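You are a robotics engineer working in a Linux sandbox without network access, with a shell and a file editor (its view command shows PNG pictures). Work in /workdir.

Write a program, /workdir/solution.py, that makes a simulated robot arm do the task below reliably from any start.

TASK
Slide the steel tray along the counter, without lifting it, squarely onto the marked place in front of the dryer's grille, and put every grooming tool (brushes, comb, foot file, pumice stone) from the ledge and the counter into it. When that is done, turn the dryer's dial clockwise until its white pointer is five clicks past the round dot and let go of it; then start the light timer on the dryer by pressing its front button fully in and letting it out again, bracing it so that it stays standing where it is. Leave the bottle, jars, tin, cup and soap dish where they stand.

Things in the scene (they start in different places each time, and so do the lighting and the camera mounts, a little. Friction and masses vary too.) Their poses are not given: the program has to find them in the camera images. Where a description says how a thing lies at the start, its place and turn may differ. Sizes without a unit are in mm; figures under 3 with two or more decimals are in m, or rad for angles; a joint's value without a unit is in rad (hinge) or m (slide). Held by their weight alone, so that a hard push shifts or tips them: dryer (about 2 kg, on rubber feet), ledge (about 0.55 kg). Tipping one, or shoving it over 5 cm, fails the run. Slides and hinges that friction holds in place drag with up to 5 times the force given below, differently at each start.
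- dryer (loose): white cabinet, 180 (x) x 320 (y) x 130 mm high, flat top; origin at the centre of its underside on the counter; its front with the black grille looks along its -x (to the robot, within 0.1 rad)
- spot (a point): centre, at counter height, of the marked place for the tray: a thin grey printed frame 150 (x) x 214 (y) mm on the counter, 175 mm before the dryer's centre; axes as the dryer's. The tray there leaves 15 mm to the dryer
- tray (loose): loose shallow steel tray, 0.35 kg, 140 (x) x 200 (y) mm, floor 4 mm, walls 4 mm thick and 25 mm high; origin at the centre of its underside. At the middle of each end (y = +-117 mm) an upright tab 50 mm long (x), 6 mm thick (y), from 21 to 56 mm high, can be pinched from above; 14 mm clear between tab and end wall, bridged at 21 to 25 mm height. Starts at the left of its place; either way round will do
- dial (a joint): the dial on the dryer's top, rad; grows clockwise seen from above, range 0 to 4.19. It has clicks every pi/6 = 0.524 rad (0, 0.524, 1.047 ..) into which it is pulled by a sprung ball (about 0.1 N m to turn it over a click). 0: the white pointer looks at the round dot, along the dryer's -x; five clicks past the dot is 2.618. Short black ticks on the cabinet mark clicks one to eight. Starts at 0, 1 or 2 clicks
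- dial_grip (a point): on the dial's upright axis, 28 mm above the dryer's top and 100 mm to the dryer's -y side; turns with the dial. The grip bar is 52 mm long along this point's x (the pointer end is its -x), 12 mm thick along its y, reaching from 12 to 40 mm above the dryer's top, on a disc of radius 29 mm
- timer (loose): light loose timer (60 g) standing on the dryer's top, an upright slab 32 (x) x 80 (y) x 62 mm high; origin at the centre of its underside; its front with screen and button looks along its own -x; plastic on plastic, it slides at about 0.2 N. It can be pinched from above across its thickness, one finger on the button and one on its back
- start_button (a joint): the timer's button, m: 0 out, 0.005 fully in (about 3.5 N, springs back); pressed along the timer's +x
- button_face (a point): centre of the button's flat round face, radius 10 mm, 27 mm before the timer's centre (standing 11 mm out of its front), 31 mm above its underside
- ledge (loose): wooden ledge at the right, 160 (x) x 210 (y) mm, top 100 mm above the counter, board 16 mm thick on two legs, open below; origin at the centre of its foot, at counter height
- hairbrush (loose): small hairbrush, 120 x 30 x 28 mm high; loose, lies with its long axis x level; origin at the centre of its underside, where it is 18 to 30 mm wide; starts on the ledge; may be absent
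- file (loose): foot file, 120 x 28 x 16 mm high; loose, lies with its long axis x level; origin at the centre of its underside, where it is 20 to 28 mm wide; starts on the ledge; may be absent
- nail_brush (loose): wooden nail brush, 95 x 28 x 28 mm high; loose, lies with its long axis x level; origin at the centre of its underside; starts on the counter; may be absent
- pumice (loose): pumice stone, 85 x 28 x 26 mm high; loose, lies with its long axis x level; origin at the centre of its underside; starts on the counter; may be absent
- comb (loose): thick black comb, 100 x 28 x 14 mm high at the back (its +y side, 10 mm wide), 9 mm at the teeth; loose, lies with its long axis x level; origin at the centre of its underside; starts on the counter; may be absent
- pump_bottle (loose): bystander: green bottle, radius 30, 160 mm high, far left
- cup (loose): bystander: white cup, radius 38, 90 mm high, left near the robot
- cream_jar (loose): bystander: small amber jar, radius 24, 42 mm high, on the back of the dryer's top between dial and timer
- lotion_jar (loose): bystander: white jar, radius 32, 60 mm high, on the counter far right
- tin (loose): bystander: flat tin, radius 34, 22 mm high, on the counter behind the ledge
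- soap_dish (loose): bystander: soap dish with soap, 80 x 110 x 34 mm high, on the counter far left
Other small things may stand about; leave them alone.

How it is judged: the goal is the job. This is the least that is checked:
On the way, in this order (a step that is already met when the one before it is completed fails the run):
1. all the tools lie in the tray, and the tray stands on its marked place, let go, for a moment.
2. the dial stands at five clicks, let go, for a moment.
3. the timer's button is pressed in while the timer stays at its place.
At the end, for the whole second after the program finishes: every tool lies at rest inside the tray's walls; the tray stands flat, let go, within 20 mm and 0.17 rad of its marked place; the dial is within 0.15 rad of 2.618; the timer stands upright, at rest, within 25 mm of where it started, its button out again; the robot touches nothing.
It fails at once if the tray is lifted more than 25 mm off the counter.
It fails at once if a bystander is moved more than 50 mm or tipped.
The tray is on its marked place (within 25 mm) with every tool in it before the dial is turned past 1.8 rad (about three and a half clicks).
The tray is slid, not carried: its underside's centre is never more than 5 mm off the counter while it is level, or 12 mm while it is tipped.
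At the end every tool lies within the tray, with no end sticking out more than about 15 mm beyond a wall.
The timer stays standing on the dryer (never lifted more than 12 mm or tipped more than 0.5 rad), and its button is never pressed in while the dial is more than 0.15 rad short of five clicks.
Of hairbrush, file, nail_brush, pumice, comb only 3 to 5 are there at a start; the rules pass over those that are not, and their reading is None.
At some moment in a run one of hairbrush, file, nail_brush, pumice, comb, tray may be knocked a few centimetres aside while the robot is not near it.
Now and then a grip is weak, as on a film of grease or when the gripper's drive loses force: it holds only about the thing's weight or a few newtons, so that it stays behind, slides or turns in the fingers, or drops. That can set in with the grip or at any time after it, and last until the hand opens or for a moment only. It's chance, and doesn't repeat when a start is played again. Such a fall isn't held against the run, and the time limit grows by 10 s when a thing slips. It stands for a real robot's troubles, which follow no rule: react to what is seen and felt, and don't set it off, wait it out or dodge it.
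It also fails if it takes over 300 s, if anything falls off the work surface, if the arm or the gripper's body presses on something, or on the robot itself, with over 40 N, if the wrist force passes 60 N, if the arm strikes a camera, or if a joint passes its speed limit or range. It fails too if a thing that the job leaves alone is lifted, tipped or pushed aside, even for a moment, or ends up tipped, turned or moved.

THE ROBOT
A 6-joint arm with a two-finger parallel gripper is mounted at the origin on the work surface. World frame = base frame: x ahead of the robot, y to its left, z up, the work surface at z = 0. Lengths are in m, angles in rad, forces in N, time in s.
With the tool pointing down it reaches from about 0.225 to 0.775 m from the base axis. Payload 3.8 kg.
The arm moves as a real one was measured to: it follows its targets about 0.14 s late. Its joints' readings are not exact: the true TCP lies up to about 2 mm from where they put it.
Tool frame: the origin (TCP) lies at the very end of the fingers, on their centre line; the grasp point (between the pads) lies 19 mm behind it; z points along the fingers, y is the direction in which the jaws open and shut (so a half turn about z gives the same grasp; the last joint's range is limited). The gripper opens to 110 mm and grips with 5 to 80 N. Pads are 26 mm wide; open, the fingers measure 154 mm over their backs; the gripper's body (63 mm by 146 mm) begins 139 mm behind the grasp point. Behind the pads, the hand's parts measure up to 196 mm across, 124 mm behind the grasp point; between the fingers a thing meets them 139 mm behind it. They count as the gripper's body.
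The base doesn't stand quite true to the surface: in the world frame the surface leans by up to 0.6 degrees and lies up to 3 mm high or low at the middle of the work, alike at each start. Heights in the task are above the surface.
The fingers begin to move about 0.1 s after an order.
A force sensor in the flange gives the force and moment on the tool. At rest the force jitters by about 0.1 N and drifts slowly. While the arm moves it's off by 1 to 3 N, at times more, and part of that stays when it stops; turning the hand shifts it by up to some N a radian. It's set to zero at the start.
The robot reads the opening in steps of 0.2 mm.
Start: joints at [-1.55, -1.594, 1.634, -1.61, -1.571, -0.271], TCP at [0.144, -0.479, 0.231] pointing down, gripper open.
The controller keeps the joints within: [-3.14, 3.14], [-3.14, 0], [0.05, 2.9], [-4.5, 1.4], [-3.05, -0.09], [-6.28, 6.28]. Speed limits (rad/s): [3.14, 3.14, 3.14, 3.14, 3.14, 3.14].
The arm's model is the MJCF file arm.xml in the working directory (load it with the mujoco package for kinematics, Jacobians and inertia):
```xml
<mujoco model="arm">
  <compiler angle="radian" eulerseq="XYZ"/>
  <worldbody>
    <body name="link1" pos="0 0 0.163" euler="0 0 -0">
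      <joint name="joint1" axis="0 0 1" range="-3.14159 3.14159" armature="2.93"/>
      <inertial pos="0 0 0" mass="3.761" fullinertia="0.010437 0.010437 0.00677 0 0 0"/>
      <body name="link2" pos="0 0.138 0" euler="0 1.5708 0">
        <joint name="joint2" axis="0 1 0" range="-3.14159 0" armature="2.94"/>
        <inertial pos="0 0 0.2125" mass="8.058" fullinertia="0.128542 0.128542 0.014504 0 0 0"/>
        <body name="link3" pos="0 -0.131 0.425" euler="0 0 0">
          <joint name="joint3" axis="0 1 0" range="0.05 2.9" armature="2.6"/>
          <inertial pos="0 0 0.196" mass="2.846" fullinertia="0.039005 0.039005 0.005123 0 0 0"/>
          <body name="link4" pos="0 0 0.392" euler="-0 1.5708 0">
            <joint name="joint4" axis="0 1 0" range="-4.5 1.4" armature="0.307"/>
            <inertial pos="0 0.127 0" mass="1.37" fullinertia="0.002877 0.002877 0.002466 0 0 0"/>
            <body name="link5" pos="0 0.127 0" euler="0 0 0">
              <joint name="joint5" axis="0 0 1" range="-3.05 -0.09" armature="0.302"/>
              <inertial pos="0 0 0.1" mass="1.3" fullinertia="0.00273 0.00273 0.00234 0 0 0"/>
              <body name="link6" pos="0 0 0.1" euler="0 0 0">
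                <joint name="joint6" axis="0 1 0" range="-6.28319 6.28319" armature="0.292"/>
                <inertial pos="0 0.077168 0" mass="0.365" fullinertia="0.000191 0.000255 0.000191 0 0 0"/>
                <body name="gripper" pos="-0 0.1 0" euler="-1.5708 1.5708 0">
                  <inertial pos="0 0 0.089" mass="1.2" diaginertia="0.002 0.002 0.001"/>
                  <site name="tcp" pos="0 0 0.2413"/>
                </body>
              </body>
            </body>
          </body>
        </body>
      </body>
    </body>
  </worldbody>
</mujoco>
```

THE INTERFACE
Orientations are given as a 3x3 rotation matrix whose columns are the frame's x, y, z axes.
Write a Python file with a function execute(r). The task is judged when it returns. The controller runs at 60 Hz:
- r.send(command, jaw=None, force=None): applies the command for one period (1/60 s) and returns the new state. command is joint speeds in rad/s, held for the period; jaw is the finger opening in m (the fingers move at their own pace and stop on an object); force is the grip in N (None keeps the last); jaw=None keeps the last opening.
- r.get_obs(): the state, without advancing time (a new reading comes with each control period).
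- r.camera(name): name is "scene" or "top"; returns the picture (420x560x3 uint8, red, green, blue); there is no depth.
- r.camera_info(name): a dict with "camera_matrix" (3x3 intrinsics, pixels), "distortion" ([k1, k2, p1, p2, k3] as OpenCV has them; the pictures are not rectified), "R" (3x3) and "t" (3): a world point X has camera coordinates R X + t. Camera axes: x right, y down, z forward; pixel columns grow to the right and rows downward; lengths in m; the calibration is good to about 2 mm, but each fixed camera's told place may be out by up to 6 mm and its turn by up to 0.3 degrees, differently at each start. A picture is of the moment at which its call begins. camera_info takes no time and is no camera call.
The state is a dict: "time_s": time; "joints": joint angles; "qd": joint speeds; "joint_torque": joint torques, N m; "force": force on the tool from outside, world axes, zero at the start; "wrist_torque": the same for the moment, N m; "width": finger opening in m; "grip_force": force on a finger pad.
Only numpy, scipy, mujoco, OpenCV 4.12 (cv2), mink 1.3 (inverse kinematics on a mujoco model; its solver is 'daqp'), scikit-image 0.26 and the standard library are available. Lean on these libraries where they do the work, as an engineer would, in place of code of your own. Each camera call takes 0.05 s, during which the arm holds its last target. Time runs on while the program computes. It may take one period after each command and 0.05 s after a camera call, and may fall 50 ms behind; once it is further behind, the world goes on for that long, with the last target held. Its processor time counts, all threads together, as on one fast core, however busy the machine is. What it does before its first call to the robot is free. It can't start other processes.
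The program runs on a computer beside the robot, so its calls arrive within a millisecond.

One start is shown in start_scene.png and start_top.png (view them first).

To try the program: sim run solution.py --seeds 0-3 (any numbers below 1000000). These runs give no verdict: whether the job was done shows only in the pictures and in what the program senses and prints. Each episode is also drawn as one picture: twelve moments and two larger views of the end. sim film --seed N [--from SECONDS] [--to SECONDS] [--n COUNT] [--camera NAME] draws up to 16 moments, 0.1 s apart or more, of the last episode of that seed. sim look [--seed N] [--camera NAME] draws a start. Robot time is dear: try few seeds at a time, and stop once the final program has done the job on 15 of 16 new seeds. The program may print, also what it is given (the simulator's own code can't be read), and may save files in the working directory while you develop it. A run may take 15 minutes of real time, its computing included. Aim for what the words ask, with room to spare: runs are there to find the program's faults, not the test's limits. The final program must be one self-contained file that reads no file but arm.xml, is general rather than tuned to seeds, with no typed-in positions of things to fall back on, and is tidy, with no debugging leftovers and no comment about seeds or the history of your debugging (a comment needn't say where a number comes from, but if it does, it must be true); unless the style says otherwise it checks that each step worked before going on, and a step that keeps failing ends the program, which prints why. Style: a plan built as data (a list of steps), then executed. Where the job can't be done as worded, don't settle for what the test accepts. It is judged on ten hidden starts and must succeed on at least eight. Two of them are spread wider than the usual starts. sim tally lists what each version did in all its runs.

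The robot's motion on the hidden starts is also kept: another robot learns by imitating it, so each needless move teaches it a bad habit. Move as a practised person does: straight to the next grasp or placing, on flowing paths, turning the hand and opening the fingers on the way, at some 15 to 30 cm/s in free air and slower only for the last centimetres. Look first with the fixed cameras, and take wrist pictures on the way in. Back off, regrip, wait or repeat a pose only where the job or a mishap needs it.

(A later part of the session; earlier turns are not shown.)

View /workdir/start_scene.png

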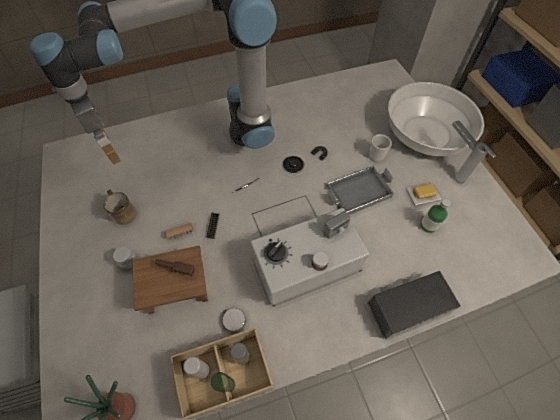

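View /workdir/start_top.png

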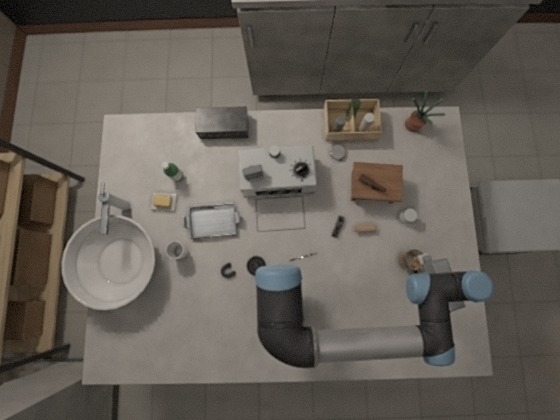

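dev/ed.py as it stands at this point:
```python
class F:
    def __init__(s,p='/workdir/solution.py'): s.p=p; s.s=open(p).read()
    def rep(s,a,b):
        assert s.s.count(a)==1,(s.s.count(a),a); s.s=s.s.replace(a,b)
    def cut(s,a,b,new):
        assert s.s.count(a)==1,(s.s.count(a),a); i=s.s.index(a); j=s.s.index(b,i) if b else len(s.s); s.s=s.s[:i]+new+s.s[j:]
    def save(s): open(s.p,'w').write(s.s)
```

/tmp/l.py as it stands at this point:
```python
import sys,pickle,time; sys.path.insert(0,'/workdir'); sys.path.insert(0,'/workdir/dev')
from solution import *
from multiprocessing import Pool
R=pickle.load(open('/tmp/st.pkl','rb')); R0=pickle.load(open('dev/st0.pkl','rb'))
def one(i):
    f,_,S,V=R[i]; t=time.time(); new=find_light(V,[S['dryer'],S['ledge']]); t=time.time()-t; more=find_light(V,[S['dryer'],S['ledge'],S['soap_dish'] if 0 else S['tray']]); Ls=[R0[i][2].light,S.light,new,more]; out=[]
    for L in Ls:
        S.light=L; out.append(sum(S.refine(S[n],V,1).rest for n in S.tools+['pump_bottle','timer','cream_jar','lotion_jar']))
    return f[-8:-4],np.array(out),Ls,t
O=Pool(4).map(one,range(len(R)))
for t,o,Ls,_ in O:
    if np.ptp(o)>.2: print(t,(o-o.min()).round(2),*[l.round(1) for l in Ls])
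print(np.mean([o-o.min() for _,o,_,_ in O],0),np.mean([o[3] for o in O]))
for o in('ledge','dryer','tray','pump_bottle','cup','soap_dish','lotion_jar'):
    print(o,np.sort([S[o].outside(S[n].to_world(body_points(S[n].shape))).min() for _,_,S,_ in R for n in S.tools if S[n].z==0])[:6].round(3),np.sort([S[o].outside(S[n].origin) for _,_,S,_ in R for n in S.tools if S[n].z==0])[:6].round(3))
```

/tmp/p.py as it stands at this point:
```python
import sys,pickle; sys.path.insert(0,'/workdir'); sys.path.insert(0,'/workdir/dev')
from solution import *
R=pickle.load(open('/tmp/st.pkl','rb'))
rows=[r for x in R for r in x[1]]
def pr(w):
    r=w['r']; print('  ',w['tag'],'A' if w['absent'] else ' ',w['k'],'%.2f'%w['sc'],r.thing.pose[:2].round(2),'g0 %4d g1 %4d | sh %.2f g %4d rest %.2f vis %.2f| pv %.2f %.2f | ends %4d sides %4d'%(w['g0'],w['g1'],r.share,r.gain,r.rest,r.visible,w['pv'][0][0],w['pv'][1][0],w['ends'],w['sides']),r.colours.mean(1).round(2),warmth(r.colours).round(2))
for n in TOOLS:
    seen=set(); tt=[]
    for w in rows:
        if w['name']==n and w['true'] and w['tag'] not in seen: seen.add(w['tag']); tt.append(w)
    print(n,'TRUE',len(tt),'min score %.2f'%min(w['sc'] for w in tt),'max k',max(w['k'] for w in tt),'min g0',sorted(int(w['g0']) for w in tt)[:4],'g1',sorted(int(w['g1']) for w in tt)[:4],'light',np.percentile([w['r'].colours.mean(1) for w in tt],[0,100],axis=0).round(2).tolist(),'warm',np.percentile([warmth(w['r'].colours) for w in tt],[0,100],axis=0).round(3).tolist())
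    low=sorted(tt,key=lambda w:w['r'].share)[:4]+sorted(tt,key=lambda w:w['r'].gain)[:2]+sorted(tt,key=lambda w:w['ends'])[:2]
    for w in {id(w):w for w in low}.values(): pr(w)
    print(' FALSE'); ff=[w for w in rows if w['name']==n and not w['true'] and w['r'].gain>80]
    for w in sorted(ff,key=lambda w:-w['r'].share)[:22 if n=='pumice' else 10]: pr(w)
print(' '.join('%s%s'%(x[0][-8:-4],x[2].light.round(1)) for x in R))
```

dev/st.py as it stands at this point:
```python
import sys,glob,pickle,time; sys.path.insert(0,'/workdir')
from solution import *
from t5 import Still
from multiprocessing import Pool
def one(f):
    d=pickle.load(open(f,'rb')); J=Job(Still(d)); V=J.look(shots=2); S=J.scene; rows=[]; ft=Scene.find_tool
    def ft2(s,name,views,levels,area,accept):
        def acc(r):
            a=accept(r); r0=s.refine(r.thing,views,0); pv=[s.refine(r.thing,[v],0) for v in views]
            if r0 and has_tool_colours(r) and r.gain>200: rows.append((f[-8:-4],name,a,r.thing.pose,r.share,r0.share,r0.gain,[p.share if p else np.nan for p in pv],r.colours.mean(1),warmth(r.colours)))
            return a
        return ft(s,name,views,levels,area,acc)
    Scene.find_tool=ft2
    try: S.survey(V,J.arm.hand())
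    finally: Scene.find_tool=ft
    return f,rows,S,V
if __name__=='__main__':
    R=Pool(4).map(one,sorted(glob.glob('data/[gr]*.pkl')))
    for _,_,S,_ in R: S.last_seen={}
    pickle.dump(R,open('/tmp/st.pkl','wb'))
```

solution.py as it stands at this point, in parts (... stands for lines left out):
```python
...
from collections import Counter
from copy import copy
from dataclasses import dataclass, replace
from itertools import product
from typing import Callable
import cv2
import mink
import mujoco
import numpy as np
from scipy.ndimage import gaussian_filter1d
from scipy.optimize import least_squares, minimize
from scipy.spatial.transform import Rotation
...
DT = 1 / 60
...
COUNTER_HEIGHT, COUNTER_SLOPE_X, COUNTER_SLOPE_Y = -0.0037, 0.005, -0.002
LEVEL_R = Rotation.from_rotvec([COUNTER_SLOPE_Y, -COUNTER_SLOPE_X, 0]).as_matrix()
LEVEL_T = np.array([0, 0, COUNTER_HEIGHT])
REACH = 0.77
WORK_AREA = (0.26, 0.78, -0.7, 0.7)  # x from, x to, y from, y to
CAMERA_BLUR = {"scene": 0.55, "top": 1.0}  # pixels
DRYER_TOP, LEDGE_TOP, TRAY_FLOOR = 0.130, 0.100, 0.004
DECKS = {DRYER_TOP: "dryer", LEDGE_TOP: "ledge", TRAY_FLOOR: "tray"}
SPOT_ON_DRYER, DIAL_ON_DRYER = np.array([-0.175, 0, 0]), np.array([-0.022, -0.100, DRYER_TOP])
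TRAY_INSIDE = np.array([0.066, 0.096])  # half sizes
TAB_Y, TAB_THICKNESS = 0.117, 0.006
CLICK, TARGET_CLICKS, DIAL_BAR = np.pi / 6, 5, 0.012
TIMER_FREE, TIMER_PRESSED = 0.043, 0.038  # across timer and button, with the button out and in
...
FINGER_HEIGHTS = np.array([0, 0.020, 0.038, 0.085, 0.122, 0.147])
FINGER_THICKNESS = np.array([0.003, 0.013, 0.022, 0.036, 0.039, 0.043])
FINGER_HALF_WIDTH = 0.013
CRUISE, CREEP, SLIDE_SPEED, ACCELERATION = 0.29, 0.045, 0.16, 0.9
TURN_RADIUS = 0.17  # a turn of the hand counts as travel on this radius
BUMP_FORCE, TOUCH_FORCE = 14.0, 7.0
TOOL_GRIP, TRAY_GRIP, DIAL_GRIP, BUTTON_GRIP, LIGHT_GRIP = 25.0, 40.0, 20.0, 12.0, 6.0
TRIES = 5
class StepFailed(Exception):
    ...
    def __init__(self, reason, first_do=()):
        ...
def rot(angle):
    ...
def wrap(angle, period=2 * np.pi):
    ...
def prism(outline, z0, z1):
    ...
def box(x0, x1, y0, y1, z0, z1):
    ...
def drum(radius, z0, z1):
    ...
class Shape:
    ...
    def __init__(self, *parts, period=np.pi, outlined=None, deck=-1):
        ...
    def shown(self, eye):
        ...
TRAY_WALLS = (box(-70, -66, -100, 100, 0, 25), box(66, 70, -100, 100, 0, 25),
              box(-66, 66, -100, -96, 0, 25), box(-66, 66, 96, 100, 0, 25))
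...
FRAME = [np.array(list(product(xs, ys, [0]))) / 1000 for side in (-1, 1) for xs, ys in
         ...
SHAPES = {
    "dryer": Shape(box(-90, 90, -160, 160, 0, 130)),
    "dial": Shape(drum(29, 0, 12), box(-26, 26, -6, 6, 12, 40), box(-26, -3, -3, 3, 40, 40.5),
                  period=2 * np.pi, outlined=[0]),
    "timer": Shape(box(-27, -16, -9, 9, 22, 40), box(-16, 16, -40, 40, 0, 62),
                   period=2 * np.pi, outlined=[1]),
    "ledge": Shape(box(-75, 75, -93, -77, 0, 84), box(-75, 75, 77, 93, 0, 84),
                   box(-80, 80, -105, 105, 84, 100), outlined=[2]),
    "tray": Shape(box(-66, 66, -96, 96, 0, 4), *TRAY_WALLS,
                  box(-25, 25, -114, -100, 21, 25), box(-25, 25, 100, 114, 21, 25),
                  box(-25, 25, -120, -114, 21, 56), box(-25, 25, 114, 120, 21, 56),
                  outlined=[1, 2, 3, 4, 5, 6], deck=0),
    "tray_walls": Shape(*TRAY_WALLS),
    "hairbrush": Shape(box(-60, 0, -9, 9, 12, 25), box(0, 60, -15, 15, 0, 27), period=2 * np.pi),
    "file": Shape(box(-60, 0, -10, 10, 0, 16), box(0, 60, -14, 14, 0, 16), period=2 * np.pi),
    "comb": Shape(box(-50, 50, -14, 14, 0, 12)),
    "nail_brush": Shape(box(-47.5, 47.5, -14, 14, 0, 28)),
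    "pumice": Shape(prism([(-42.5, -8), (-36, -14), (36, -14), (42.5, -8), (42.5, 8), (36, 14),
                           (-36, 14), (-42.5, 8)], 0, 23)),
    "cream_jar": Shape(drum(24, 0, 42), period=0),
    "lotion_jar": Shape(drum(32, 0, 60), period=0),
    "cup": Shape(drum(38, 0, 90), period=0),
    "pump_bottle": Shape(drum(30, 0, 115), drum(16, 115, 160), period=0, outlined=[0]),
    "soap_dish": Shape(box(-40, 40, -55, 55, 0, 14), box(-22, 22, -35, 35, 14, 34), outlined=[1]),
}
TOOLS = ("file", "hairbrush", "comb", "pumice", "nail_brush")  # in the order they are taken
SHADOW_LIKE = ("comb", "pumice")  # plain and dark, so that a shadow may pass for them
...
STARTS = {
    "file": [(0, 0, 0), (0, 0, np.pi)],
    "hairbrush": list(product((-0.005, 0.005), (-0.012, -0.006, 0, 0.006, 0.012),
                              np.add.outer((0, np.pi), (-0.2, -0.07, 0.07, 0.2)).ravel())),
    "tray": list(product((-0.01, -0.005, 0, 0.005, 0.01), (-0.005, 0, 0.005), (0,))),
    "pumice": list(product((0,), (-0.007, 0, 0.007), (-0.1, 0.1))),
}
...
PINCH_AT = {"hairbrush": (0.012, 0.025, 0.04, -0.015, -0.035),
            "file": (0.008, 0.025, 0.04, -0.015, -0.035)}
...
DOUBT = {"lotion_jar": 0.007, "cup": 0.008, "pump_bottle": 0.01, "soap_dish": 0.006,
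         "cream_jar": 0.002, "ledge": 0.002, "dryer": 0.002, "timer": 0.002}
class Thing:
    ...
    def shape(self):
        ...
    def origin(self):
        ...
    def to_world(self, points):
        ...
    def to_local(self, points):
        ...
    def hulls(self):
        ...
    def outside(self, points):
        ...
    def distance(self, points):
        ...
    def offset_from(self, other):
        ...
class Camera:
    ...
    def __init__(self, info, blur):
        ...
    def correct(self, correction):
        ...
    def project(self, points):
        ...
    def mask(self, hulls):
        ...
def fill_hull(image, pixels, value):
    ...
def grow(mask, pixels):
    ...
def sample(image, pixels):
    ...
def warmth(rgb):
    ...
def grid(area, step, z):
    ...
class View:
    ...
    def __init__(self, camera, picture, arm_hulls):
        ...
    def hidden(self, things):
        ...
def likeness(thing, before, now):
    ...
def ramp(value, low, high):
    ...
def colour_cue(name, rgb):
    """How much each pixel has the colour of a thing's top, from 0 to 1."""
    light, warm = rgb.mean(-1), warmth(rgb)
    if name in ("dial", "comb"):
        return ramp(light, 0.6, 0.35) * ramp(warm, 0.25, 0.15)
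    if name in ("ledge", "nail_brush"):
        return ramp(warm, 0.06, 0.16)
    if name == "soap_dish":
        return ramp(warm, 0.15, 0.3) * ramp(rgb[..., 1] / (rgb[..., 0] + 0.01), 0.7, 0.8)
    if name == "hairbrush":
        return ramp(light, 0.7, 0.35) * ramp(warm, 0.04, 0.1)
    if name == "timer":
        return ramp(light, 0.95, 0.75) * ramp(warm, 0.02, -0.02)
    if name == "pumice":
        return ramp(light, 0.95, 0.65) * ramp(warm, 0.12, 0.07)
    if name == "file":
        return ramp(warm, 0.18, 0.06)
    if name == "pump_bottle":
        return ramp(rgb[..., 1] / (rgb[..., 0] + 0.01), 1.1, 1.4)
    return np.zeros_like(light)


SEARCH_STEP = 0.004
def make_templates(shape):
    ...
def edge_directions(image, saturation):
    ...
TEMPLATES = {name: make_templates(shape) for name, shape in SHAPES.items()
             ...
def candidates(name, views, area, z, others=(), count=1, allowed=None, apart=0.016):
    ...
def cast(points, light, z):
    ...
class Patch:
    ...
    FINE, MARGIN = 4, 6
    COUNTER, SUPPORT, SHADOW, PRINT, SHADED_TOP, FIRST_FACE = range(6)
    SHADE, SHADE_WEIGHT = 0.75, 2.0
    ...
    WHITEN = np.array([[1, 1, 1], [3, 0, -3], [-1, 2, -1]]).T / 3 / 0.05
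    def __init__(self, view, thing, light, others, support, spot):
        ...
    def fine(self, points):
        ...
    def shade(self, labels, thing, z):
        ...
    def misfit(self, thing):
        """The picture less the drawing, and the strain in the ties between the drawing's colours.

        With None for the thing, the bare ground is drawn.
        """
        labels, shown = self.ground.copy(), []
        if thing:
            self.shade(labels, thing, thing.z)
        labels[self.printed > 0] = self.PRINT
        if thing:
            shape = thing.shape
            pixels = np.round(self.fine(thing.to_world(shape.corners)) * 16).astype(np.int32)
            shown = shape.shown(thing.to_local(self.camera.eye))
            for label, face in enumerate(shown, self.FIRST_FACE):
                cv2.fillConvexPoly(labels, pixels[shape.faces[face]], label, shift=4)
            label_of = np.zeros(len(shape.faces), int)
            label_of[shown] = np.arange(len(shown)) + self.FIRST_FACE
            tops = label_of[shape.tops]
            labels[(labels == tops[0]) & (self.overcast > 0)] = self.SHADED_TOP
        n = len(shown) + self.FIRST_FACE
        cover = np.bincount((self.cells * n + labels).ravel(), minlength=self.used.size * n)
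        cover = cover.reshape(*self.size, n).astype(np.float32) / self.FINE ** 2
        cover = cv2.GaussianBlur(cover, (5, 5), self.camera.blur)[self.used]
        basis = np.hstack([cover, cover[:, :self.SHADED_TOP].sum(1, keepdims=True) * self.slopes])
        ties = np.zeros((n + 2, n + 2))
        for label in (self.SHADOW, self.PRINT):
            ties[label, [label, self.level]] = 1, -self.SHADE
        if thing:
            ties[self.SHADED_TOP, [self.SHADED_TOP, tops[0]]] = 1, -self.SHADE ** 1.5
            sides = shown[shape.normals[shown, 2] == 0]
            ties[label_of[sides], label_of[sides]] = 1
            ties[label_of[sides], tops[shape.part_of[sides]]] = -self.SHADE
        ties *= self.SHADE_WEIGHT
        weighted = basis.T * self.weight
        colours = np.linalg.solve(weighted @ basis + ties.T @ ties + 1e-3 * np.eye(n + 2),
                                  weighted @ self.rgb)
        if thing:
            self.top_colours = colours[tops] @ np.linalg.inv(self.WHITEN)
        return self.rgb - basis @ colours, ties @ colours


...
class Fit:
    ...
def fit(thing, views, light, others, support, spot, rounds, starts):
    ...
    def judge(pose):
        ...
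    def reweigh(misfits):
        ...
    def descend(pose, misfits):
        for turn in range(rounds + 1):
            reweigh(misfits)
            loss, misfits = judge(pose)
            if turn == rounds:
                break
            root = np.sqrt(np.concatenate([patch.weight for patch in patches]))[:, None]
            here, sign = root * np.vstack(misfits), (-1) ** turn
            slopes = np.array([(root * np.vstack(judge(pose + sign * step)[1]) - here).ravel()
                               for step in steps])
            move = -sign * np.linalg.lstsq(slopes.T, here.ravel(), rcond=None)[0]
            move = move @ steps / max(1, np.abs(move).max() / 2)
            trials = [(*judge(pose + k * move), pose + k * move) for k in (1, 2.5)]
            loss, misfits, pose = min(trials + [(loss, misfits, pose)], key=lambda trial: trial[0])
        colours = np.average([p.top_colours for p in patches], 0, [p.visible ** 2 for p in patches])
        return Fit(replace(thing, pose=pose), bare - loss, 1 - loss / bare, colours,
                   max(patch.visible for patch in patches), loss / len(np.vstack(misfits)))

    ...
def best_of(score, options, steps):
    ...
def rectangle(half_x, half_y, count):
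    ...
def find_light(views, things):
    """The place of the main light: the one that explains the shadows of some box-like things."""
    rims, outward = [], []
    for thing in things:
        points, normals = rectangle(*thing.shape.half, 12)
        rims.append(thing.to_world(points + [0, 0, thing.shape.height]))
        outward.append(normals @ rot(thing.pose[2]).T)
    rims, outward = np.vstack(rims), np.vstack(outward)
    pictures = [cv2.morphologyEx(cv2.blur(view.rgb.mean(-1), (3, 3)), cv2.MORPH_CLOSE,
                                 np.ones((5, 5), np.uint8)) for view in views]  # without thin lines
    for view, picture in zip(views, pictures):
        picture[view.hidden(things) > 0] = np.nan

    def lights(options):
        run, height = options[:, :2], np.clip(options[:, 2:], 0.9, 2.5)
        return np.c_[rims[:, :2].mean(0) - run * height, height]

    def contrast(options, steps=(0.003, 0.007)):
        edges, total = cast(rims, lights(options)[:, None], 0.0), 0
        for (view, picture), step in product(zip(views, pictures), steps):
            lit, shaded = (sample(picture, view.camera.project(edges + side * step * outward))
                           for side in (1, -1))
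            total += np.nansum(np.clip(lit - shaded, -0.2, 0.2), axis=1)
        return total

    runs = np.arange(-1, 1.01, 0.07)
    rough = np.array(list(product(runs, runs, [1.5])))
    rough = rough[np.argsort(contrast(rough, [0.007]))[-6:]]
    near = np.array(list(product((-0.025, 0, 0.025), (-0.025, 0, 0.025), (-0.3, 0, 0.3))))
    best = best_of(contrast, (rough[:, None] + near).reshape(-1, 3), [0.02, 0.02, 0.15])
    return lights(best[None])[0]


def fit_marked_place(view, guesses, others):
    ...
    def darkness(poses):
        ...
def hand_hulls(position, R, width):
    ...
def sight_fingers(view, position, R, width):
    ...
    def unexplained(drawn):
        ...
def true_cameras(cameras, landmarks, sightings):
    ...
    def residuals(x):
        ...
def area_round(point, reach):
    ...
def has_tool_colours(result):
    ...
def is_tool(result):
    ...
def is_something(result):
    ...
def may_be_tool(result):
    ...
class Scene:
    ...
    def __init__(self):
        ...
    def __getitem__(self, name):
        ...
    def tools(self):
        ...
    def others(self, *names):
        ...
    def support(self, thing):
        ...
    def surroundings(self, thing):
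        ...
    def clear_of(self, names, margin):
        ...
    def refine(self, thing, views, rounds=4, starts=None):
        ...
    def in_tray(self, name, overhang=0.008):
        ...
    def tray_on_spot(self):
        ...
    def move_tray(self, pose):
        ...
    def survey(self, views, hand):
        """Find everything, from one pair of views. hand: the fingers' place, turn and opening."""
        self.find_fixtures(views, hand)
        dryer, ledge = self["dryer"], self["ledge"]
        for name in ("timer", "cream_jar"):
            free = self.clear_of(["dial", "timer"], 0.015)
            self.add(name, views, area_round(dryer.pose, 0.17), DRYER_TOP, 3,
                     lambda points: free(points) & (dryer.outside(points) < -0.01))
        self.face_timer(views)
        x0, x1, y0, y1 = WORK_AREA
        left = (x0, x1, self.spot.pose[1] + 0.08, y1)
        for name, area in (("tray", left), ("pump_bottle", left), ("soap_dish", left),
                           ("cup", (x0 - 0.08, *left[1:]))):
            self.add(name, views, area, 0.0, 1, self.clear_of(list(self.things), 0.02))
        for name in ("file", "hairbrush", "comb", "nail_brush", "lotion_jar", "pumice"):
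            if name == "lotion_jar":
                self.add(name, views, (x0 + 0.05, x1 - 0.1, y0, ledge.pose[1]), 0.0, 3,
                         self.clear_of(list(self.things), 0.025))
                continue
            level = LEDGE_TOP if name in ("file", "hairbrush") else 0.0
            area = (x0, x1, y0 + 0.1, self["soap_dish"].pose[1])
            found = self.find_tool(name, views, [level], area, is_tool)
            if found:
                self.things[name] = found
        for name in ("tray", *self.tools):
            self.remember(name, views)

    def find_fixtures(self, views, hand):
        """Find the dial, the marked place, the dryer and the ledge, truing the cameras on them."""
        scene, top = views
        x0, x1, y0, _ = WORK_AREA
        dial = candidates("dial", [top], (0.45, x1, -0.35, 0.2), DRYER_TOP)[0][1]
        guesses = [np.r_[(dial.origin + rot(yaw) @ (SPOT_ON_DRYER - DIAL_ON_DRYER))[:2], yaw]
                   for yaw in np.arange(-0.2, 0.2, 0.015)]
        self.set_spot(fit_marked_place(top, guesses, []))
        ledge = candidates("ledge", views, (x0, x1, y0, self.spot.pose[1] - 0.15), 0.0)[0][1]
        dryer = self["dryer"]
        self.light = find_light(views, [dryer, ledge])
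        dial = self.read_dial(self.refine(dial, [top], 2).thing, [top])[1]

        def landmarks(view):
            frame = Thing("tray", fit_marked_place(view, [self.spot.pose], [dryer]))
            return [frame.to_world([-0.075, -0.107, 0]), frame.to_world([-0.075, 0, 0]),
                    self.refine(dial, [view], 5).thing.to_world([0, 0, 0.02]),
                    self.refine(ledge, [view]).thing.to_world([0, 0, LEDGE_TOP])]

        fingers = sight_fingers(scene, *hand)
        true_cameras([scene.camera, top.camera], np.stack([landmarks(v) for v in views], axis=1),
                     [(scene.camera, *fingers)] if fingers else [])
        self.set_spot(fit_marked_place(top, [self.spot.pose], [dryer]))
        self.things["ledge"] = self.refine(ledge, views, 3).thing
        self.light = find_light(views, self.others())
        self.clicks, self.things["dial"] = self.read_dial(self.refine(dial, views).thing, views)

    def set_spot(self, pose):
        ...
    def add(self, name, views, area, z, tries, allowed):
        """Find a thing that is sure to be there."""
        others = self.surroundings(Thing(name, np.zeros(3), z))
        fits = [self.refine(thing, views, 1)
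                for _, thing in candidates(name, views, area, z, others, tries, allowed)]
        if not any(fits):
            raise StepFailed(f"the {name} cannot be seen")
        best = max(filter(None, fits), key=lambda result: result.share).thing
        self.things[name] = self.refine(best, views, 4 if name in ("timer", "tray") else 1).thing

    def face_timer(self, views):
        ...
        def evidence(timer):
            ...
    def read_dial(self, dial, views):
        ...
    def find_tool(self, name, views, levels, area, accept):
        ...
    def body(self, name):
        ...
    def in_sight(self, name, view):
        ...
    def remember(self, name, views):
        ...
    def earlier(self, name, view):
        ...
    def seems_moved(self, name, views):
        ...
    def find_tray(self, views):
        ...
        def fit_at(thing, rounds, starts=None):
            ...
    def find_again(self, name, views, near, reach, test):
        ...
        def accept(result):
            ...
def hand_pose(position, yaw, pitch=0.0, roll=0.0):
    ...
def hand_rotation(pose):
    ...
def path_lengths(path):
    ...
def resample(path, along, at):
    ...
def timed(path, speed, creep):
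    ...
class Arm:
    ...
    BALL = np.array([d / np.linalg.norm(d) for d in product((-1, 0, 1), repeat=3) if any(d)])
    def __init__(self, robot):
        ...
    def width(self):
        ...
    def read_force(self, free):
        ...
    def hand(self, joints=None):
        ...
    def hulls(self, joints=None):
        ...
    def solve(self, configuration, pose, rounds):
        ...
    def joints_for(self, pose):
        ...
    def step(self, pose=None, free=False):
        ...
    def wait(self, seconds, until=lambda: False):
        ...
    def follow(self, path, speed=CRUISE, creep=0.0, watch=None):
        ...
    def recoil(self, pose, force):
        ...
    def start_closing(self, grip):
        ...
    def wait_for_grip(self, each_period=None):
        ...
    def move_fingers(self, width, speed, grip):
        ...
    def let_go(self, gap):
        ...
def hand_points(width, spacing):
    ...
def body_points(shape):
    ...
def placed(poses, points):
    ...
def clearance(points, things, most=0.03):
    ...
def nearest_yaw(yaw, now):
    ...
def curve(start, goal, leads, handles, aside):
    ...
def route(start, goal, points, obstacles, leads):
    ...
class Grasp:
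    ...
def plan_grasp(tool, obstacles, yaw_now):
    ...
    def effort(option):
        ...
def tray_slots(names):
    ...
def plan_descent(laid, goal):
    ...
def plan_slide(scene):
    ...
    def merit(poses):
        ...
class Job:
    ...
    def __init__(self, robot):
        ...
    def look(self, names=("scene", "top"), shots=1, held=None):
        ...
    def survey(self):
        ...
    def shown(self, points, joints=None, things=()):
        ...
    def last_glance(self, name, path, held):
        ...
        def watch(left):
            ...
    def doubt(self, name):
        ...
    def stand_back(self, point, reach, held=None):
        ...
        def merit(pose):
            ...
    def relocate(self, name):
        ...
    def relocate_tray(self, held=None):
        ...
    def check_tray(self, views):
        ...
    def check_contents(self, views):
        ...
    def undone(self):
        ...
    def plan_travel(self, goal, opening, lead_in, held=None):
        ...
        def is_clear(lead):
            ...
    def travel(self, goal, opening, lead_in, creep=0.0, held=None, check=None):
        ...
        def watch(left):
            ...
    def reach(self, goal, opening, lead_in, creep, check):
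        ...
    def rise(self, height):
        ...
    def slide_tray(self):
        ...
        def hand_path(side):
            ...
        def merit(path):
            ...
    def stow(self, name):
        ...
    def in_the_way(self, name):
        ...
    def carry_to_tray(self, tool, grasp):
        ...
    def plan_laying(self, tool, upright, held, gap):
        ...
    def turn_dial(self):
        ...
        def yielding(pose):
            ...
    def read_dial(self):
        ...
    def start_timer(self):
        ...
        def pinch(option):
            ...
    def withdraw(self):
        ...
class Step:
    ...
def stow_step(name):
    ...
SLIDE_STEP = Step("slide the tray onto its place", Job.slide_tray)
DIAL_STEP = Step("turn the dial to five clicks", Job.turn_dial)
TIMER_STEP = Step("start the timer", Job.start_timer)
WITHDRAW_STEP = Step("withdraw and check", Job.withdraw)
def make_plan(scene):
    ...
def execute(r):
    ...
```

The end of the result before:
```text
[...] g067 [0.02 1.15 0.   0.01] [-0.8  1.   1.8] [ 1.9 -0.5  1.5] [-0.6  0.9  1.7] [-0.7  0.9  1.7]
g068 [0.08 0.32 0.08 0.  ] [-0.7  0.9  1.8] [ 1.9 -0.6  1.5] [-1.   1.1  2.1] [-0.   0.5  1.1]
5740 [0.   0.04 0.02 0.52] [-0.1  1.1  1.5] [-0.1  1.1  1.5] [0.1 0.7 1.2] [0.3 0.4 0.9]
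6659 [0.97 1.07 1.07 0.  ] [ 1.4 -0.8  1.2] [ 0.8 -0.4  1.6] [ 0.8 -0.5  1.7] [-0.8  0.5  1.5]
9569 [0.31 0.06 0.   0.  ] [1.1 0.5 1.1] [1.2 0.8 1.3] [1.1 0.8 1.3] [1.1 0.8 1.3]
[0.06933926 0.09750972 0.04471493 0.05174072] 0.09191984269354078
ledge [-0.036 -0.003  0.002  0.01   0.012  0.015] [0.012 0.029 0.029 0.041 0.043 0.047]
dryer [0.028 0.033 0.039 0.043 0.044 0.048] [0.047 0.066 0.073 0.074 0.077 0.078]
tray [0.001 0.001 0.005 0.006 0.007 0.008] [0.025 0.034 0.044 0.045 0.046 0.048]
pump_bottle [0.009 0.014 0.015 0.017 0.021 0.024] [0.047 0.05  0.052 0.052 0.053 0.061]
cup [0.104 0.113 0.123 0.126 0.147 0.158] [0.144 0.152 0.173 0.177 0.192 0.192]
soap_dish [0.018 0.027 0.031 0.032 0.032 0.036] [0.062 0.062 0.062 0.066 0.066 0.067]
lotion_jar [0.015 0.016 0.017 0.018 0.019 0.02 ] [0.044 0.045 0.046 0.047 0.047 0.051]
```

```bash
cd /workdir && export OPENBLAS_NUM_THREADS=1 OMP_NUM_THREADS=1; cd dev; cat > e9.py <<'E'
from ed import F
f=F()
f.rep('''        points, normals = rectangle(*thing.shape.half, 12)
        rims.append(thing.to_world(points + [0, 0, thing.shape.height]))
''','''        points, normals = rectangle(*thing.shape.half, 12 if thing.shape.period else 6)
        if not thing.shape.period:
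            normals = points / np.linalg.norm(points, axis=1, keepdims=True)
            points = normals * thing.shape.half[0]
        rims.append(thing.to_world(points + [0, 0, thing.shape.outlined[-1][2]]))
''')
f.rep("explains the shadows of some box-like things.","explains the shadows of boxes and drums.")
f.save()
E
python e9.py; cd ..; sed -i "s/S\['soap_dish'\] if 0 else S\['tray'\]/S['pump_bottle'],S['cup']/; /^for o in('ledge'/,\$d" /tmp/l.py; python /tmp/l.py
```

```text
g004 [0.32 0.09 0.1  0.  ] [1.1 0.5 1.1] [1.2 0.8 1.4] [1.1 0.7 1.2] [1.1 0.8 1.4]
g006 [0.   0.95 0.   0.02] [-0.6  0.   1.4] [ 0.8 -0.5  1.6] [-0.4 -0.   1.2] [-0.6  0.1  1.4]
g019 [0.19 1.07 0.27 0.  ] [-0.9  0.   1.5] [ 2.4 -0.8  1.8] [-0.6 -0.1  1.3] [-0.9 -0.   1.9]
g039 [0.25 0.26 0.15 0.  ] [ 1.9 -0.2  1.5] [ 1.9 -0.2  1.6] [ 1.8 -0.2  1.5] [ 1.6 -0.2  1.4]
g040 [0.17 0.17 0.25 0.  ] [1.4 1.3 1.9] [1.3 1.2 1.8] [1.  0.6 1.2] [1.2 1.1 1.7]
g045 [0.08 0.3  0.02 0.  ] [-0.2  0.4  1.4] [-0.   0.3  1.2] [-0.2  0.4  1.5] [-0.2  0.5  1.5]
g050 [1.   0.08 0.   0.  ] [ 2.1 -1.   1.9] [ 1.6 -0.9  1.8] [ 1.6 -1.   1.8] [ 1.5 -0.9  1.7]
g051 [0.22 0.09 0.15 0.  ] [ 1.2 -0.8  1.7] [ 1.1 -0.8  1.8] [ 0.9 -0.7  1.6] [ 1.1 -0.8  1.8]
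g054 [0.33 0.34 0.   0.01] [ 1.5 -0.5  1.3] [ 1.5 -0.5  1.3] [ 1.7 -0.7  1.6] [ 1.6 -0.7  1.5]
g057 [0.95 0.94 0.96 0.  ] [ 1.4 -0.5  1.5] [ 1.3 -0.4  1.2] [ 1.4 -0.6  1.5] [-0.3  0.3  1.1]
g067 [0.03 1.16 0.01 0.  ] [-0.8  1.   1.8] [ 1.9 -0.5  1.5] [-0.6  0.9  1.7] [-0.3  0.7  1.4]
g068 [0.28 0.52 0.29 0.  ] [-0.7  0.9  1.8] [ 1.9 -0.6  1.5] [-1.   1.1  2.1] [-0.6  0.6  1.8]
2541 [0.26 0.27 0.3  0.  ] [-0.2  0.3  1.2] [-0.1  0.3  1.2] [-0.1  0.3  1.1] [-0.2  0.6  1.5]
6659 [1.02 1.12 1.12 0.  ] [ 1.4 -0.8  1.2] [ 0.8 -0.4  1.6] [ 0.8 -0.5  1.7] [-0.4  0.3  1.2]
9569 [0.31 0.07 0.   0.  ] [1.1 0.5 1.1] [1.2 0.8 1.3] [1.1 0.8 1.3] [1.2 0.8 1.3]
[0.10519024 0.1333607  0.08056591 0.01412545] 0.09291436274846394
```

```bash
cd /workdir && export OPENBLAS_NUM_THREADS=1 OMP_NUM_THREADS=1; cd dev; cat > e10.py <<'E'
from ed import F
f=F()
R=f.rep
f.cut('''        self.find_fixtures(views, hand)
''','''        for name in ("timer", "cream_jar"):''','''        self.find_fixtures(views, hand)
        dryer, ledge = self["dryer"], self["ledge"]
        x0, x1, y0, y1 = WORK_AREA
        left = (x0, x1, self.spot.pose[1] + 0.08, y1)
        for name, area, tries in (("tray", left, 1), ("pump_bottle", left, 1),
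                                  ("soap_dish", left, 1), ("cup", (x0 - 0.1, *left[1:]), 2)):
            self.add(name, views, area, 0.0, tries, self.clear_of(list(self.things), 0.02))
        self.light = find_light(views, [dryer, ledge, self["pump_bottle"], self["cup"]])
        self.things["tray"] = self.refine(self["tray"], views).thing
        self.clicks, self.things["dial"] = self.read_dial(self.refine(self["dial"], views).thing, views)
''')
R('''        self.face_timer(views)
        x0, x1, y0, y1 = WORK_AREA
        left = (x0, x1, self.spot.pose[1] + 0.08, y1)
        for name, area in (("tray", left), ("pump_bottle", left), ("soap_dish", left),
                           ("cup", (x0 - 0.08, *left[1:]))):
            self.add(name, views, area, 0.0, 1, self.clear_of(list(self.things), 0.02))
''','''        self.face_timer(views)
''')
R('''        x0, x1, y0, _ = WORK_AREA
''','''        x0, x1, y0, y1 = WORK_AREA
''')
R('''        self.light = find_light(views, [dryer, ledge])
''','''        bottle = candidates("pump_bottle", views, (x0, x1, self.spot.pose[1], y1), 0.0)[0][1]
        self.light = find_light(views, [dryer, ledge, bottle])
''')
R('''        self.light = find_light(views, self.others())
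        self.clicks, self.things["dial"] = self.read_dial(self.refine(dial, views).thing, views)
''','''        self.things["dial"] = dial
''')
R('''4 if name in ("timer", "tray") else 1''','''4 if name == "timer" else 1''')
R('''    return np.zeros_like(light)
''','''    if name == "cup":
        return ramp(light, 0.3, 0.55)
    return np.zeros_like(light)
''')
R('''            self.top_colours = colours[tops] @ np.linalg.inv(self.WHITEN)
''','''            self.top_colours = colours[tops] @ np.linalg.inv(self.WHITEN)
            self.dbg = (colours[[tops[0], 0, 2, 4], 0] * 0.05, cover[:, [tops[0], 0, 2, 4]].sum(0))
''')
R('''        colours = np.average(''','''        Fit.dbg = [p.dbg for p in patches]
        colours = np.average(''')
f.save()
E
python e10.py; cd ..; sed -i "s/np.array(\[.435,-.3\])/np.array([.395,-.275])/; s/            pv=\[s.refine/            s.refine(r.thing,views,0); dbg=Fit.dbg; pv=[s.refine/; s/dict(tag=tag,/dict(dbg=dbg,tag=tag,/" dev/st2.py; python dev/st2.py; cat > /tmp/q.py <<'E'
exec(open('/tmp/p.py').read().split('for n in TOOLS')[0])
S={x[0][-8:-4]:x[2] for x in R}
def free(w):
    s=S[w['tag']]; o=w['r'].thing.origin
    return .26<o[0]<.72 and all(s[n].outside(o)>m for n,m in dict(ledge=.005,dryer=.03,tray=.015,pump_bottle=.035,cup=.035,soap_dish=.035,lotion_jar=.03).items())
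def lt(w):
    out=[]
    for c,a in w['dbg']:
        top=(c[0]*a[0]+c[3]*a[3])/(a[0]+a[3]+1e-6); out.append('%.2f/%.2f g%.2f(%d%%)'%(top,c[0],c[1],100*a[3]/(a[0]+a[3]+1e-6)))
    return ' '.join(out)
def m(w): return min(c[0] for c,a in w['dbg'])
for n,sg in(('comb',-1),('pumice',1)):
    tt={w['tag']:w for w in rows[::-1] if w['name']==n and w['true']}
    print(n,len(tt))
    for w in sorted(tt.values(),key=lambda w:sg*m(w))[:7]: print('  ',w['tag'],lt(w))
print('pumice as comb')
for w in sorted([w for w in rows if w['name']=='comb' and not w['true'] and w['r'].share>.35 and w['r'].gain>400 and free(w) and warmth(w['r'].colours)[0]<.06],key=m)[:8]: print('  ',w['tag'],w['r'].thing.pose.round(2),lt(w))
for n in('pumice','nail_brush','comb'):
    print(n,'true')
    for w in sorted([w for w in rows if w['name']==n and w['true']],key=lambda w:w['r'].gain)[:4]+sorted([w for w in rows if w['name']==n and w['true']],key=lambda w:w['r'].share)[:2]: pr(w)
    print(n,'false')
    for w in sorted([w for w in rows if w['name']==n and not w['true'] and free(w) and w['r'].share>.22 and all(np.linalg.norm(S[w['tag']][t].pose[:2]-w['r'].thing.pose[:2])>.04 for t in S[w['tag']].tools if S[w['tag']][t].z==0)],key=lambda w:-w['r'].gain)[:16 if n=='pumice' else 6]: pr(w)
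for n in('hairbrush','file'):
    print(n,'true')
    for w in sorted([w for w in rows if w['name']==n and w['true']],key=lambda w:w['r'].share)[:4]: pr(w)
    print(n,'false',np.sort([-s['ledge'].outside(s[n].origin) for s in S.values() if n in s.things])[:4])
    for w in sorted([w for w in rows if w['name']==n and not w['true'] and w['r'].share>.15 and all(np.linalg.norm(S[w['tag']][t].pose[:2]-w['r'].thing.pose[:2])>.08 for t in S[w['tag']].tools if S[w['tag']][t].z>0)],key=lambda w:-w['r'].gain)[:6]: pr(w)
print(np.sort([s['cup'].pose[1] for s in S.values()])[:5])
E
python /tmp/q.py
```

```text
comb 58
   g062 0.48/0.48 g1.25(0%) 0.49/0.49 g1.23(0%)
   g055 0.59/0.59 g0.75(0%) 0.48/0.48 g0.75(0%)
   g032 0.49/0.49 g1.17(0%) 0.47/0.47 g1.18(0%)
   g033 0.36/0.47 g1.15(77%) 0.33/0.52 g1.11(75%)
   g006 0.44/0.44 g1.16(0%) 0.50/0.50 g1.10(0%)
   g057 0.60/0.60 g1.18(0%) 0.44/0.44 g1.03(0%)
   g016 0.44/0.44 g1.26(0%) 0.47/0.47 g1.14(0%)
pumice 56
   g067 0.57/0.57 g0.94(0%) 0.45/0.45 g0.90(0%)
   g068 0.55/0.55 g0.89(0%) 0.46/0.46 g0.84(0%)
   3229 0.48/0.51 g0.76(71%) 0.50/0.48 g0.94(70%)
   g011 0.68/0.68 g0.94(0%) 0.55/0.55 g0.86(0%)
   g043 0.58/0.58 g0.95(0%) 0.61/0.61 g0.98(0%)
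   6010 0.62/0.62 g1.03(0%) 0.58/0.58 g0.96(0%)
   g000 0.62/0.62 g1.03(0%) 0.59/0.59 g0.97(0%)
pumice as comb
   2541 [ 0.43 -0.3   2.61] 0.28/0.28 g0.86(0%) 0.52/0.52 g0.83(0%)
   4347 [ 0.44 -0.44  0.75] 0.30/0.30 g0.99(0%) 0.47/0.44 g0.97(14%)
   g003 [ 0.44 -0.44  0.75] 0.30/0.30 g1.00(0%) 0.49/0.46 g0.97(17%)
   g060 [ 0.32 -0.36  0.07] 0.36/0.36 g0.97(0%) 0.44/0.44 g0.97(0%)
   g052 [ 0.36 -0.24  0.62] 0.40/0.40 g1.01(0%) 0.57/0.57 g1.01(0%)
   g047 [ 0.45 -0.41  0.34] 0.41/0.41 g1.13(0%) 0.77/0.78 g1.11(0%)
   g049 [ 0.31 -0.33  2.7 ] 0.49/0.49 g0.98(0%) 0.41/0.41 g0.96(0%)
   3229 [ 0.36 -0.33  0.09] 0.43/0.43 g1.03(0%) 0.63/0.63 g1.09(0%)
pumice true
   g036   5 0.46 [ 0.4  -0.27] g0   77 g1  335 | sh 0.31 g  164 rest 0.73 vis 1.00| pv nan 0.31 | ends   62 sides   47 [0.81] [0.01]
   3229   1 0.64 [0.66 0.28] g0  512 g1  709 | sh 0.52 g  700 rest 0.53 vis 1.00| pv 0.51 0.53 | ends  351 sides  340 [0.5] [0.02]
   g056   3 0.68 [ 0.34 -0.41] g0  526 g1  678 | sh 0.54 g  702 rest 0.57 vis 1.00| pv 0.55 0.53 | ends  209 sides  300 [0.66] [0.01]
   2541   3 0.52 [ 0.39 -0.2 ] g0  687 g1  894 | sh 0.52 g  775 rest 0.55 vis 1.00| pv 0.44 0.65 | ends  270 sides  320 [0.79] [0.]
   g036   5 0.46 [ 0.4  -0.27] g0   77 g1  335 | sh 0.31 g  164 rest 0.73 vis 1.00| pv nan 0.31 | ends   62 sides   47 [0.81] [0.01]
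   5740   0 0.91 [ 0.39 -0.18] g0  758 g1  910 | sh 0.50 g 1125 rest 0.86 vis 1.00| pv 0.43 0.58 | ends  376 sides -169 [0.69] [0.01]
pumice false
   g033   3 0.45 [ 0.27 -0.52] g0  447 g1 1090 | sh 0.23 g  869 rest 2.16 vis 1.00| pv 0.14 0.34 | ends  393 sides   23 [0.69] [0.06]
   g058   2 0.63 [0.28 0.54] g0  604 g1  811 | sh 0.32 g  825 rest 1.40 vis 1.00| pv 0.22 0.37 | ends   79 sides  265 [0.68] [0.]
   g010   1 0.60 [ 0.3  -0.53] g0  706 g1  942 | sh 0.22 g  674 rest 1.72 vis 1.00| pv 0.14 0.32 | ends  105 sides   54 [0.75] [0.01]
   g049 A 5 0.53 [0.27 0.49] g0  147 g1  454 | sh 0.35 g  583 rest 0.87 vis 1.00| pv 0.16 0.47 | ends   87 sides  157 [0.65] [0.01]
   g043   4 0.56 [ 0.45 -0.16] g0   -2 g1  162 | sh 0.29 g  198 rest 0.57 vis 0.71| pv 0.30 0.26 | ends   70 sides   91 [0.85] [0.01]
   g064   2 0.56 [ 0.65 -0.17] g0   88 g1  155 | sh 0.35 g  186 rest 0.52 vis 0.70| pv 0.32 0.39 | ends   70 sides   68 [0.85] [0.02]
   3229   0 0.85 [ 0.52 -0.28] g0   36 g1  170 | sh 0.43 g  171 rest 0.56 vis 0.84| pv nan 0.43 | ends   41 sides   70 [0.78] [0.02]
   g039   1 0.64 [ 0.56 -0.08] g0   68 g1  142 | sh 0.33 g  154 rest 0.42 vis 0.81| pv 0.26 0.37 | ends   39 sides  107 [1.02] [0.01]
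   g070   3 0.44 [ 0.51 -0.02] g0   79 g1  127 | sh 0.35 g  139 rest 0.55 vis 1.00| pv nan 0.35 | ends   68 sides   52 [0.71] [-0.]
   g019   5 0.45 [ 0.56 -0.05] g0   70 g1  102 | sh 0.40 g  135 rest 0.43 vis 1.00| pv nan 0.40 | ends   58 sides   40 [0.75] [0.]
   3473 A 0 0.89 [ 0.66 -0.41] g0    2 g1  103 | sh 0.32 g  121 rest 0.47 vis 0.72| pv 0.32 nan | ends   79 sides   40 [0.71] [0.01]
   g032   1 0.83 [ 0.65 -0.42] g0   47 g1   95 | sh 0.37 g  112 rest 0.36 vis 0.72| pv 0.37 nan | ends   15 sides   23 [0.96] [0.01]
   g066   3 0.53 [ 0.55 -0.21] g0   73 g1  133 | sh 0.28 g  103 rest 0.35 vis 0.75| pv 0.28 0.28 | ends   -7 sides   51 [0.73] [0.02]
   g032   3 0.61 [0.55 0.13] g0   35 g1   89 | sh 0.30 g   95 rest 0.57 vis 0.77| pv nan 0.29 | ends   23 sides   43 [0.89] [0.]
   g046   3 0.45 [0.51 0.09] g0   28 g1   78 | sh 0.33 g   91 rest 0.41 vis 0.99| pv nan 0.33 | ends   50 sides   36 [0.74] [-0.01]
   g003   2 0.58 [ 0.46 -0.3 ] g0   -8 g1   72 | sh 0.32 g   88 rest 0.46 vis 0.77| pv nan 0.32 | ends   31 sides   30 [0.76] [0.01]
nail_brush true
   g008   0 0.71 [ 0.44 -0.34] g0  428 g1  509 | sh 0.67 g  446 rest 0.47 vis 0.76| pv nan 0.67 | ends  122 sides  172 [0.78] [0.13]
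   g016   0 0.72 [ 0.46 -0.44] g0  648 g1  660 | sh 0.75 g  650 rest 0.35 vis 1.00| pv nan 0.75 | ends  177 sides  212 [0.78] [0.11]
   g050   0 0.65 [ 0.37 -0.26] g0  679 g1  754 | sh 0.39 g  737 rest 0.87 vis 1.00| pv 0.38 0.40 | ends  352 sides  270 [0.74] [0.09]
   g039   0 1.04 [ 0.47 -0.22] g0  754 g1  828 | sh 0.56 g  817 rest 0.64 vis 1.00| pv 0.50 0.60 | ends  182 sides  433 [0.67] [0.14]
   g050   0 0.65 [ 0.37 -0.26] g0  679 g1  754 | sh 0.39 g  737 rest 0.87 vis 1.00| pv 0.38 0.40 | ends  352 sides  270 [0.74] [0.09]
   g014   0 0.87 [0.64 0.31] g0  845 g1  871 | sh 0.39 g  866 rest 0.87 vis 1.00| pv 0.46 0.25 | ends  258 sides  262 [0.67] [0.13]
nail_brush false
   g068 A 5 0.25 [0.26 0.54] g0  196 g1  829 | sh 0.40 g 1220 rest 1.29 vis 1.00| pv 0.38 0.39 | ends   75 sides  386 [0.66] [0.]
   g004   4 0.29 [0.26 0.55] g0 1028 g1 1150 | sh 0.36 g 1140 rest 1.35 vis 1.00| pv 0.27 0.41 | ends   39 sides  330 [0.47] [0.01]
   9569   4 0.29 [0.26 0.55] g0 1030 g1 1156 | sh 0.36 g 1129 rest 1.36 vis 1.00| pv 0.27 0.41 | ends   53 sides  345 [0.47] [0.01]
   g058   3 0.30 [0.28 0.54] g0  452 g1  801 | sh 0.36 g 1064 rest 1.31 vis 1.00| pv 0.32 0.37 | ends   43 sides  278 [0.68] [0.]
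   g049   1 0.29 [0.27 0.48] g0   86 g1  404 | sh 0.40 g  833 rest 0.87 vis 1.00| pv 0.39 0.41 | ends   83 sides -159 [0.66] [0.01]
   5460   3 0.29 [0.27 0.54] g0  359 g1  545 | sh 0.22 g  546 rest 1.67 vis 0.97| pv 0.08 0.28 | ends  -18 sides  164 [0.53] [0.]
comb true
   g014   5 0.28 [ 0.41 -0.31] g0  154 g1  366 | sh 0.57 g  718 rest 1.01 vis 0.88| pv nan 0.56 | ends -266 sides  464 [0.51] [0.01]
   g055   0 0.57 [ 0.37 -0.35] g0  811 g1  853 | sh 0.50 g  870 rest 0.61 vis 1.00| pv 0.49 0.52 | ends  114 sides  178 [0.53] [0.02]
   6010   4 0.39 [ 0.34 -0.23] g0 -146 g1  197 | sh 0.41 g 1118 rest 1.11 vis 1.00| pv 0.38 0.39 | ends -412 sides  792 [0.37] [0.01]
   g000   4 0.39 [ 0.34 -0.23] g0 -149 g1  204 | sh 0.41 g 1130 rest 1.13 vis 1.00| pv 0.37 0.40 | ends -385 sides  843 [0.38] [0.01]
   g000   4 0.39 [ 0.34 -0.23] g0 -149 g1  204 | sh 0.41 g 1130 rest 1.13 vis 1.00| pv 0.37 0.40 | ends -385 sides  843 [0.38] [0.01]
   6010   4 0.39 [ 0.34 -0.23] g0 -146 g1  197 | sh 0.41 g 1118 rest 1.11 vis 1.00| pv 0.38 0.39 | ends -412 sides  792 [0.37] [0.01]
comb false
   6659   4 0.29 [ 0.34 -0.39] g0  521 g1  813 | sh 0.25 g  797 rest 1.87 vis 1.00| pv 0.21 0.22 | ends   56 sides  554 [0.66] [0.01]
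   g049   3 0.31 [0.27 0.48] g0  201 g1  576 | sh 0.41 g  785 rest 0.87 vis 1.00| pv 0.33 0.47 | ends   83 sides  149 [0.66] [0.01]
   9569   3 0.35 [0.26 0.55] g0  576 g1  782 | sh 0.26 g  748 rest 1.53 vis 1.00| pv 0.08 0.38 | ends   73 sides  255 [0.48] [0.01]
   g010   3 0.32 [0.58 0.25] g0  327 g1  607 | sh 0.32 g  669 rest 1.48 vis 0.99| pv 0.46 0.09 | ends -312 sides  298 [0.52] [0.01]
   g055   5 0.26 [0.27 0.54] g0 -111 g1  413 | sh 0.31 g  654 rest 1.04 vis 1.00| pv 0.27 0.28 | ends  121 sides  243 [0.67] [0.]
   g058   2 0.41 [0.3  0.58] g0  550 g1  639 | sh 0.27 g  632 rest 1.21 vis 1.00| pv 0.29 0.25 | ends   -4 sides  139 [0.91] [-0.]
hairbrush true
   g033   0 0.58 [ 0.48 -0.4 ] g0 1049 g1 1491 | sh 0.35 g 1250 rest 1.15 vis 1.00| pv 0.27 0.65 | ends  421 sides  660 [0.56 0.72] [0.08 0.06]
   g016   0 0.56 [ 0.55 -0.4 ] g0  551 g1  908 | sh 0.37 g  676 rest 0.58 vis 1.00| pv 0.29 0.52 | ends  364 sides  346 [0.46 0.48] [0.15 0.15]
   g012   0 0.60 [ 0.59 -0.33] g0  841 g1 1333 | sh 0.38 g  917 rest 0.74 vis 1.00| pv 0.24 0.63 | ends  357 sides  277 [0.42 0.43] [0.16 0.17]
   g004   0 0.52 [ 0.55 -0.44] g0  748 g1 1163 | sh 0.44 g  758 rest 0.48 vis 1.00| pv 0.39 0.43 | ends  403 sides  261 [0.45 0.44] [0.18 0.17]
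hairbrush false [0.03006424 0.03137201 0.03616022 0.03673085]
   g009 A 1 0.29 [ 0.51 -0.44] g0  319 g1 1087 | sh 0.35 g 1191 rest 1.14 vis 1.00| pv 0.44 -0.71 | ends  615 sides  394 [1.33 1.05] [0.01 0.  ]
   g012   2 0.27 [ 0.5  -0.38] g0  -67 g1  275 | sh 0.27 g  817 rest 1.10 vis 1.00| pv 0.34 -0.30 | ends  135 sides  759 [0.58 0.96] [0.01 0.  ]
   g070   4 0.27 [ 0.59 -0.34] g0  275 g1  706 | sh 0.31 g  695 rest 0.78 vis 1.00| pv 0.31 0.27 | ends  131 sides  629 [0.74 0.75] [0.16 0.16]
   6659   4 0.38 [ 0.41 -0.28] g0  223 g1  626 | sh 0.25 g  691 rest 1.08 vis 1.00| pv 0.32 -0.30 | ends  468 sides  355 [0.84 0.59] [0.07 0.11]
   g035   4 0.25 [ 0.44 -0.3 ] g0  206 g1  647 | sh 0.21 g  654 rest 1.30 vis 1.00| pv 0.26 -0.03 | ends  231 sides  251 [0.5  0.85] [0.02 0.01]
   g041   1 0.34 [ 0.69 -0.25] g0  261 g1  668 | sh 0.23 g  628 rest 1.03 vis 1.00| pv 0.27 0.18 | ends  189 sides  371 [0.93 0.81] [0.11 0.16]
file true
   g057   0 1.06 [ 0.5  -0.23] g0  975 g1 1048 | sh 0.40 g 1044 rest 0.84 vis 1.00| pv 0.38 0.42 | ends  342 sides  876 [0.95 0.59] [-0.    0.02]
   4623   0 1.13 [ 0.54 -0.43] g0 1563 g1 1672 | sh 0.46 g 1676 rest 1.01 vis 1.00| pv 0.42 0.51 | ends  537 sides 1177 [1.2  0.74] [0.02 0.05]
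   8228   0 1.00 [ 0.5  -0.41] g0 1643 g1 1861 | sh 0.47 g 1828 rest 1.07 vis 1.00| pv 0.44 0.55 | ends  530 sides 1136 [1.29 0.85] [-0.01  0.02]
   3229   0 1.02 [ 0.57 -0.32] g0 1541 g1 1750 | sh 0.47 g 1747 rest 1.03 vis 1.00| pv 0.45 0.44 | ends  569 sides 1311 [1.14 0.75] [0.01 0.04]
file false [0.04151529 0.0437751  0.04395269 0.04525324]
   g035   5 0.26 [ 0.46 -0.35] g0  338 g1  559 | sh 0.24 g  622 rest 1.07 vis 1.00| pv 0.15 0.35 | ends  117 sides  201 [0.65 0.85] [0.05 0.01]
   g041 A 2 0.32 [ 0.68 -0.24] g0 -166 g1  370 | sh 0.22 g  598 rest 1.07 vis 1.00| pv 0.31 0.12 | ends   79 sides  224 [0.83 0.84] [0.15 0.16]
   g000 A 2 0.30 [ 0.4  -0.37] g0  458 g1  529 | sh 0.26 g  575 rest 0.87 vis 1.00| pv 0.39 -0.12 | ends  250 sides  212 [0.78 0.67] [0.05 0.02]
   6010 A 2 0.30 [ 0.4  -0.37] g0  458 g1  523 | sh 0.26 g  564 rest 0.88 vis 1.00| pv 0.38 -0.12 | ends  249 sides  178 [0.78 0.66] [0.05 0.02]
   g007   3 0.42 [ 0.5  -0.45] g0  127 g1  583 | sh 0.23 g  516 rest 0.90 vis 1.00| pv 0.25 0.19 | ends  -92 sides  346 [0.8 0.7] [0.01 0.02]
   g012 A 1 0.30 [ 0.52 -0.47] g0  364 g1  454 | sh 0.23 g  471 rest 0.78 vis 1.00| pv 0.19 0.29 | ends  202 sides  255 [0.79 0.85] [0.06 0.  ]
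[0.0561139  0.09034411 0.13807896 0.19190325 0.20454712]
```

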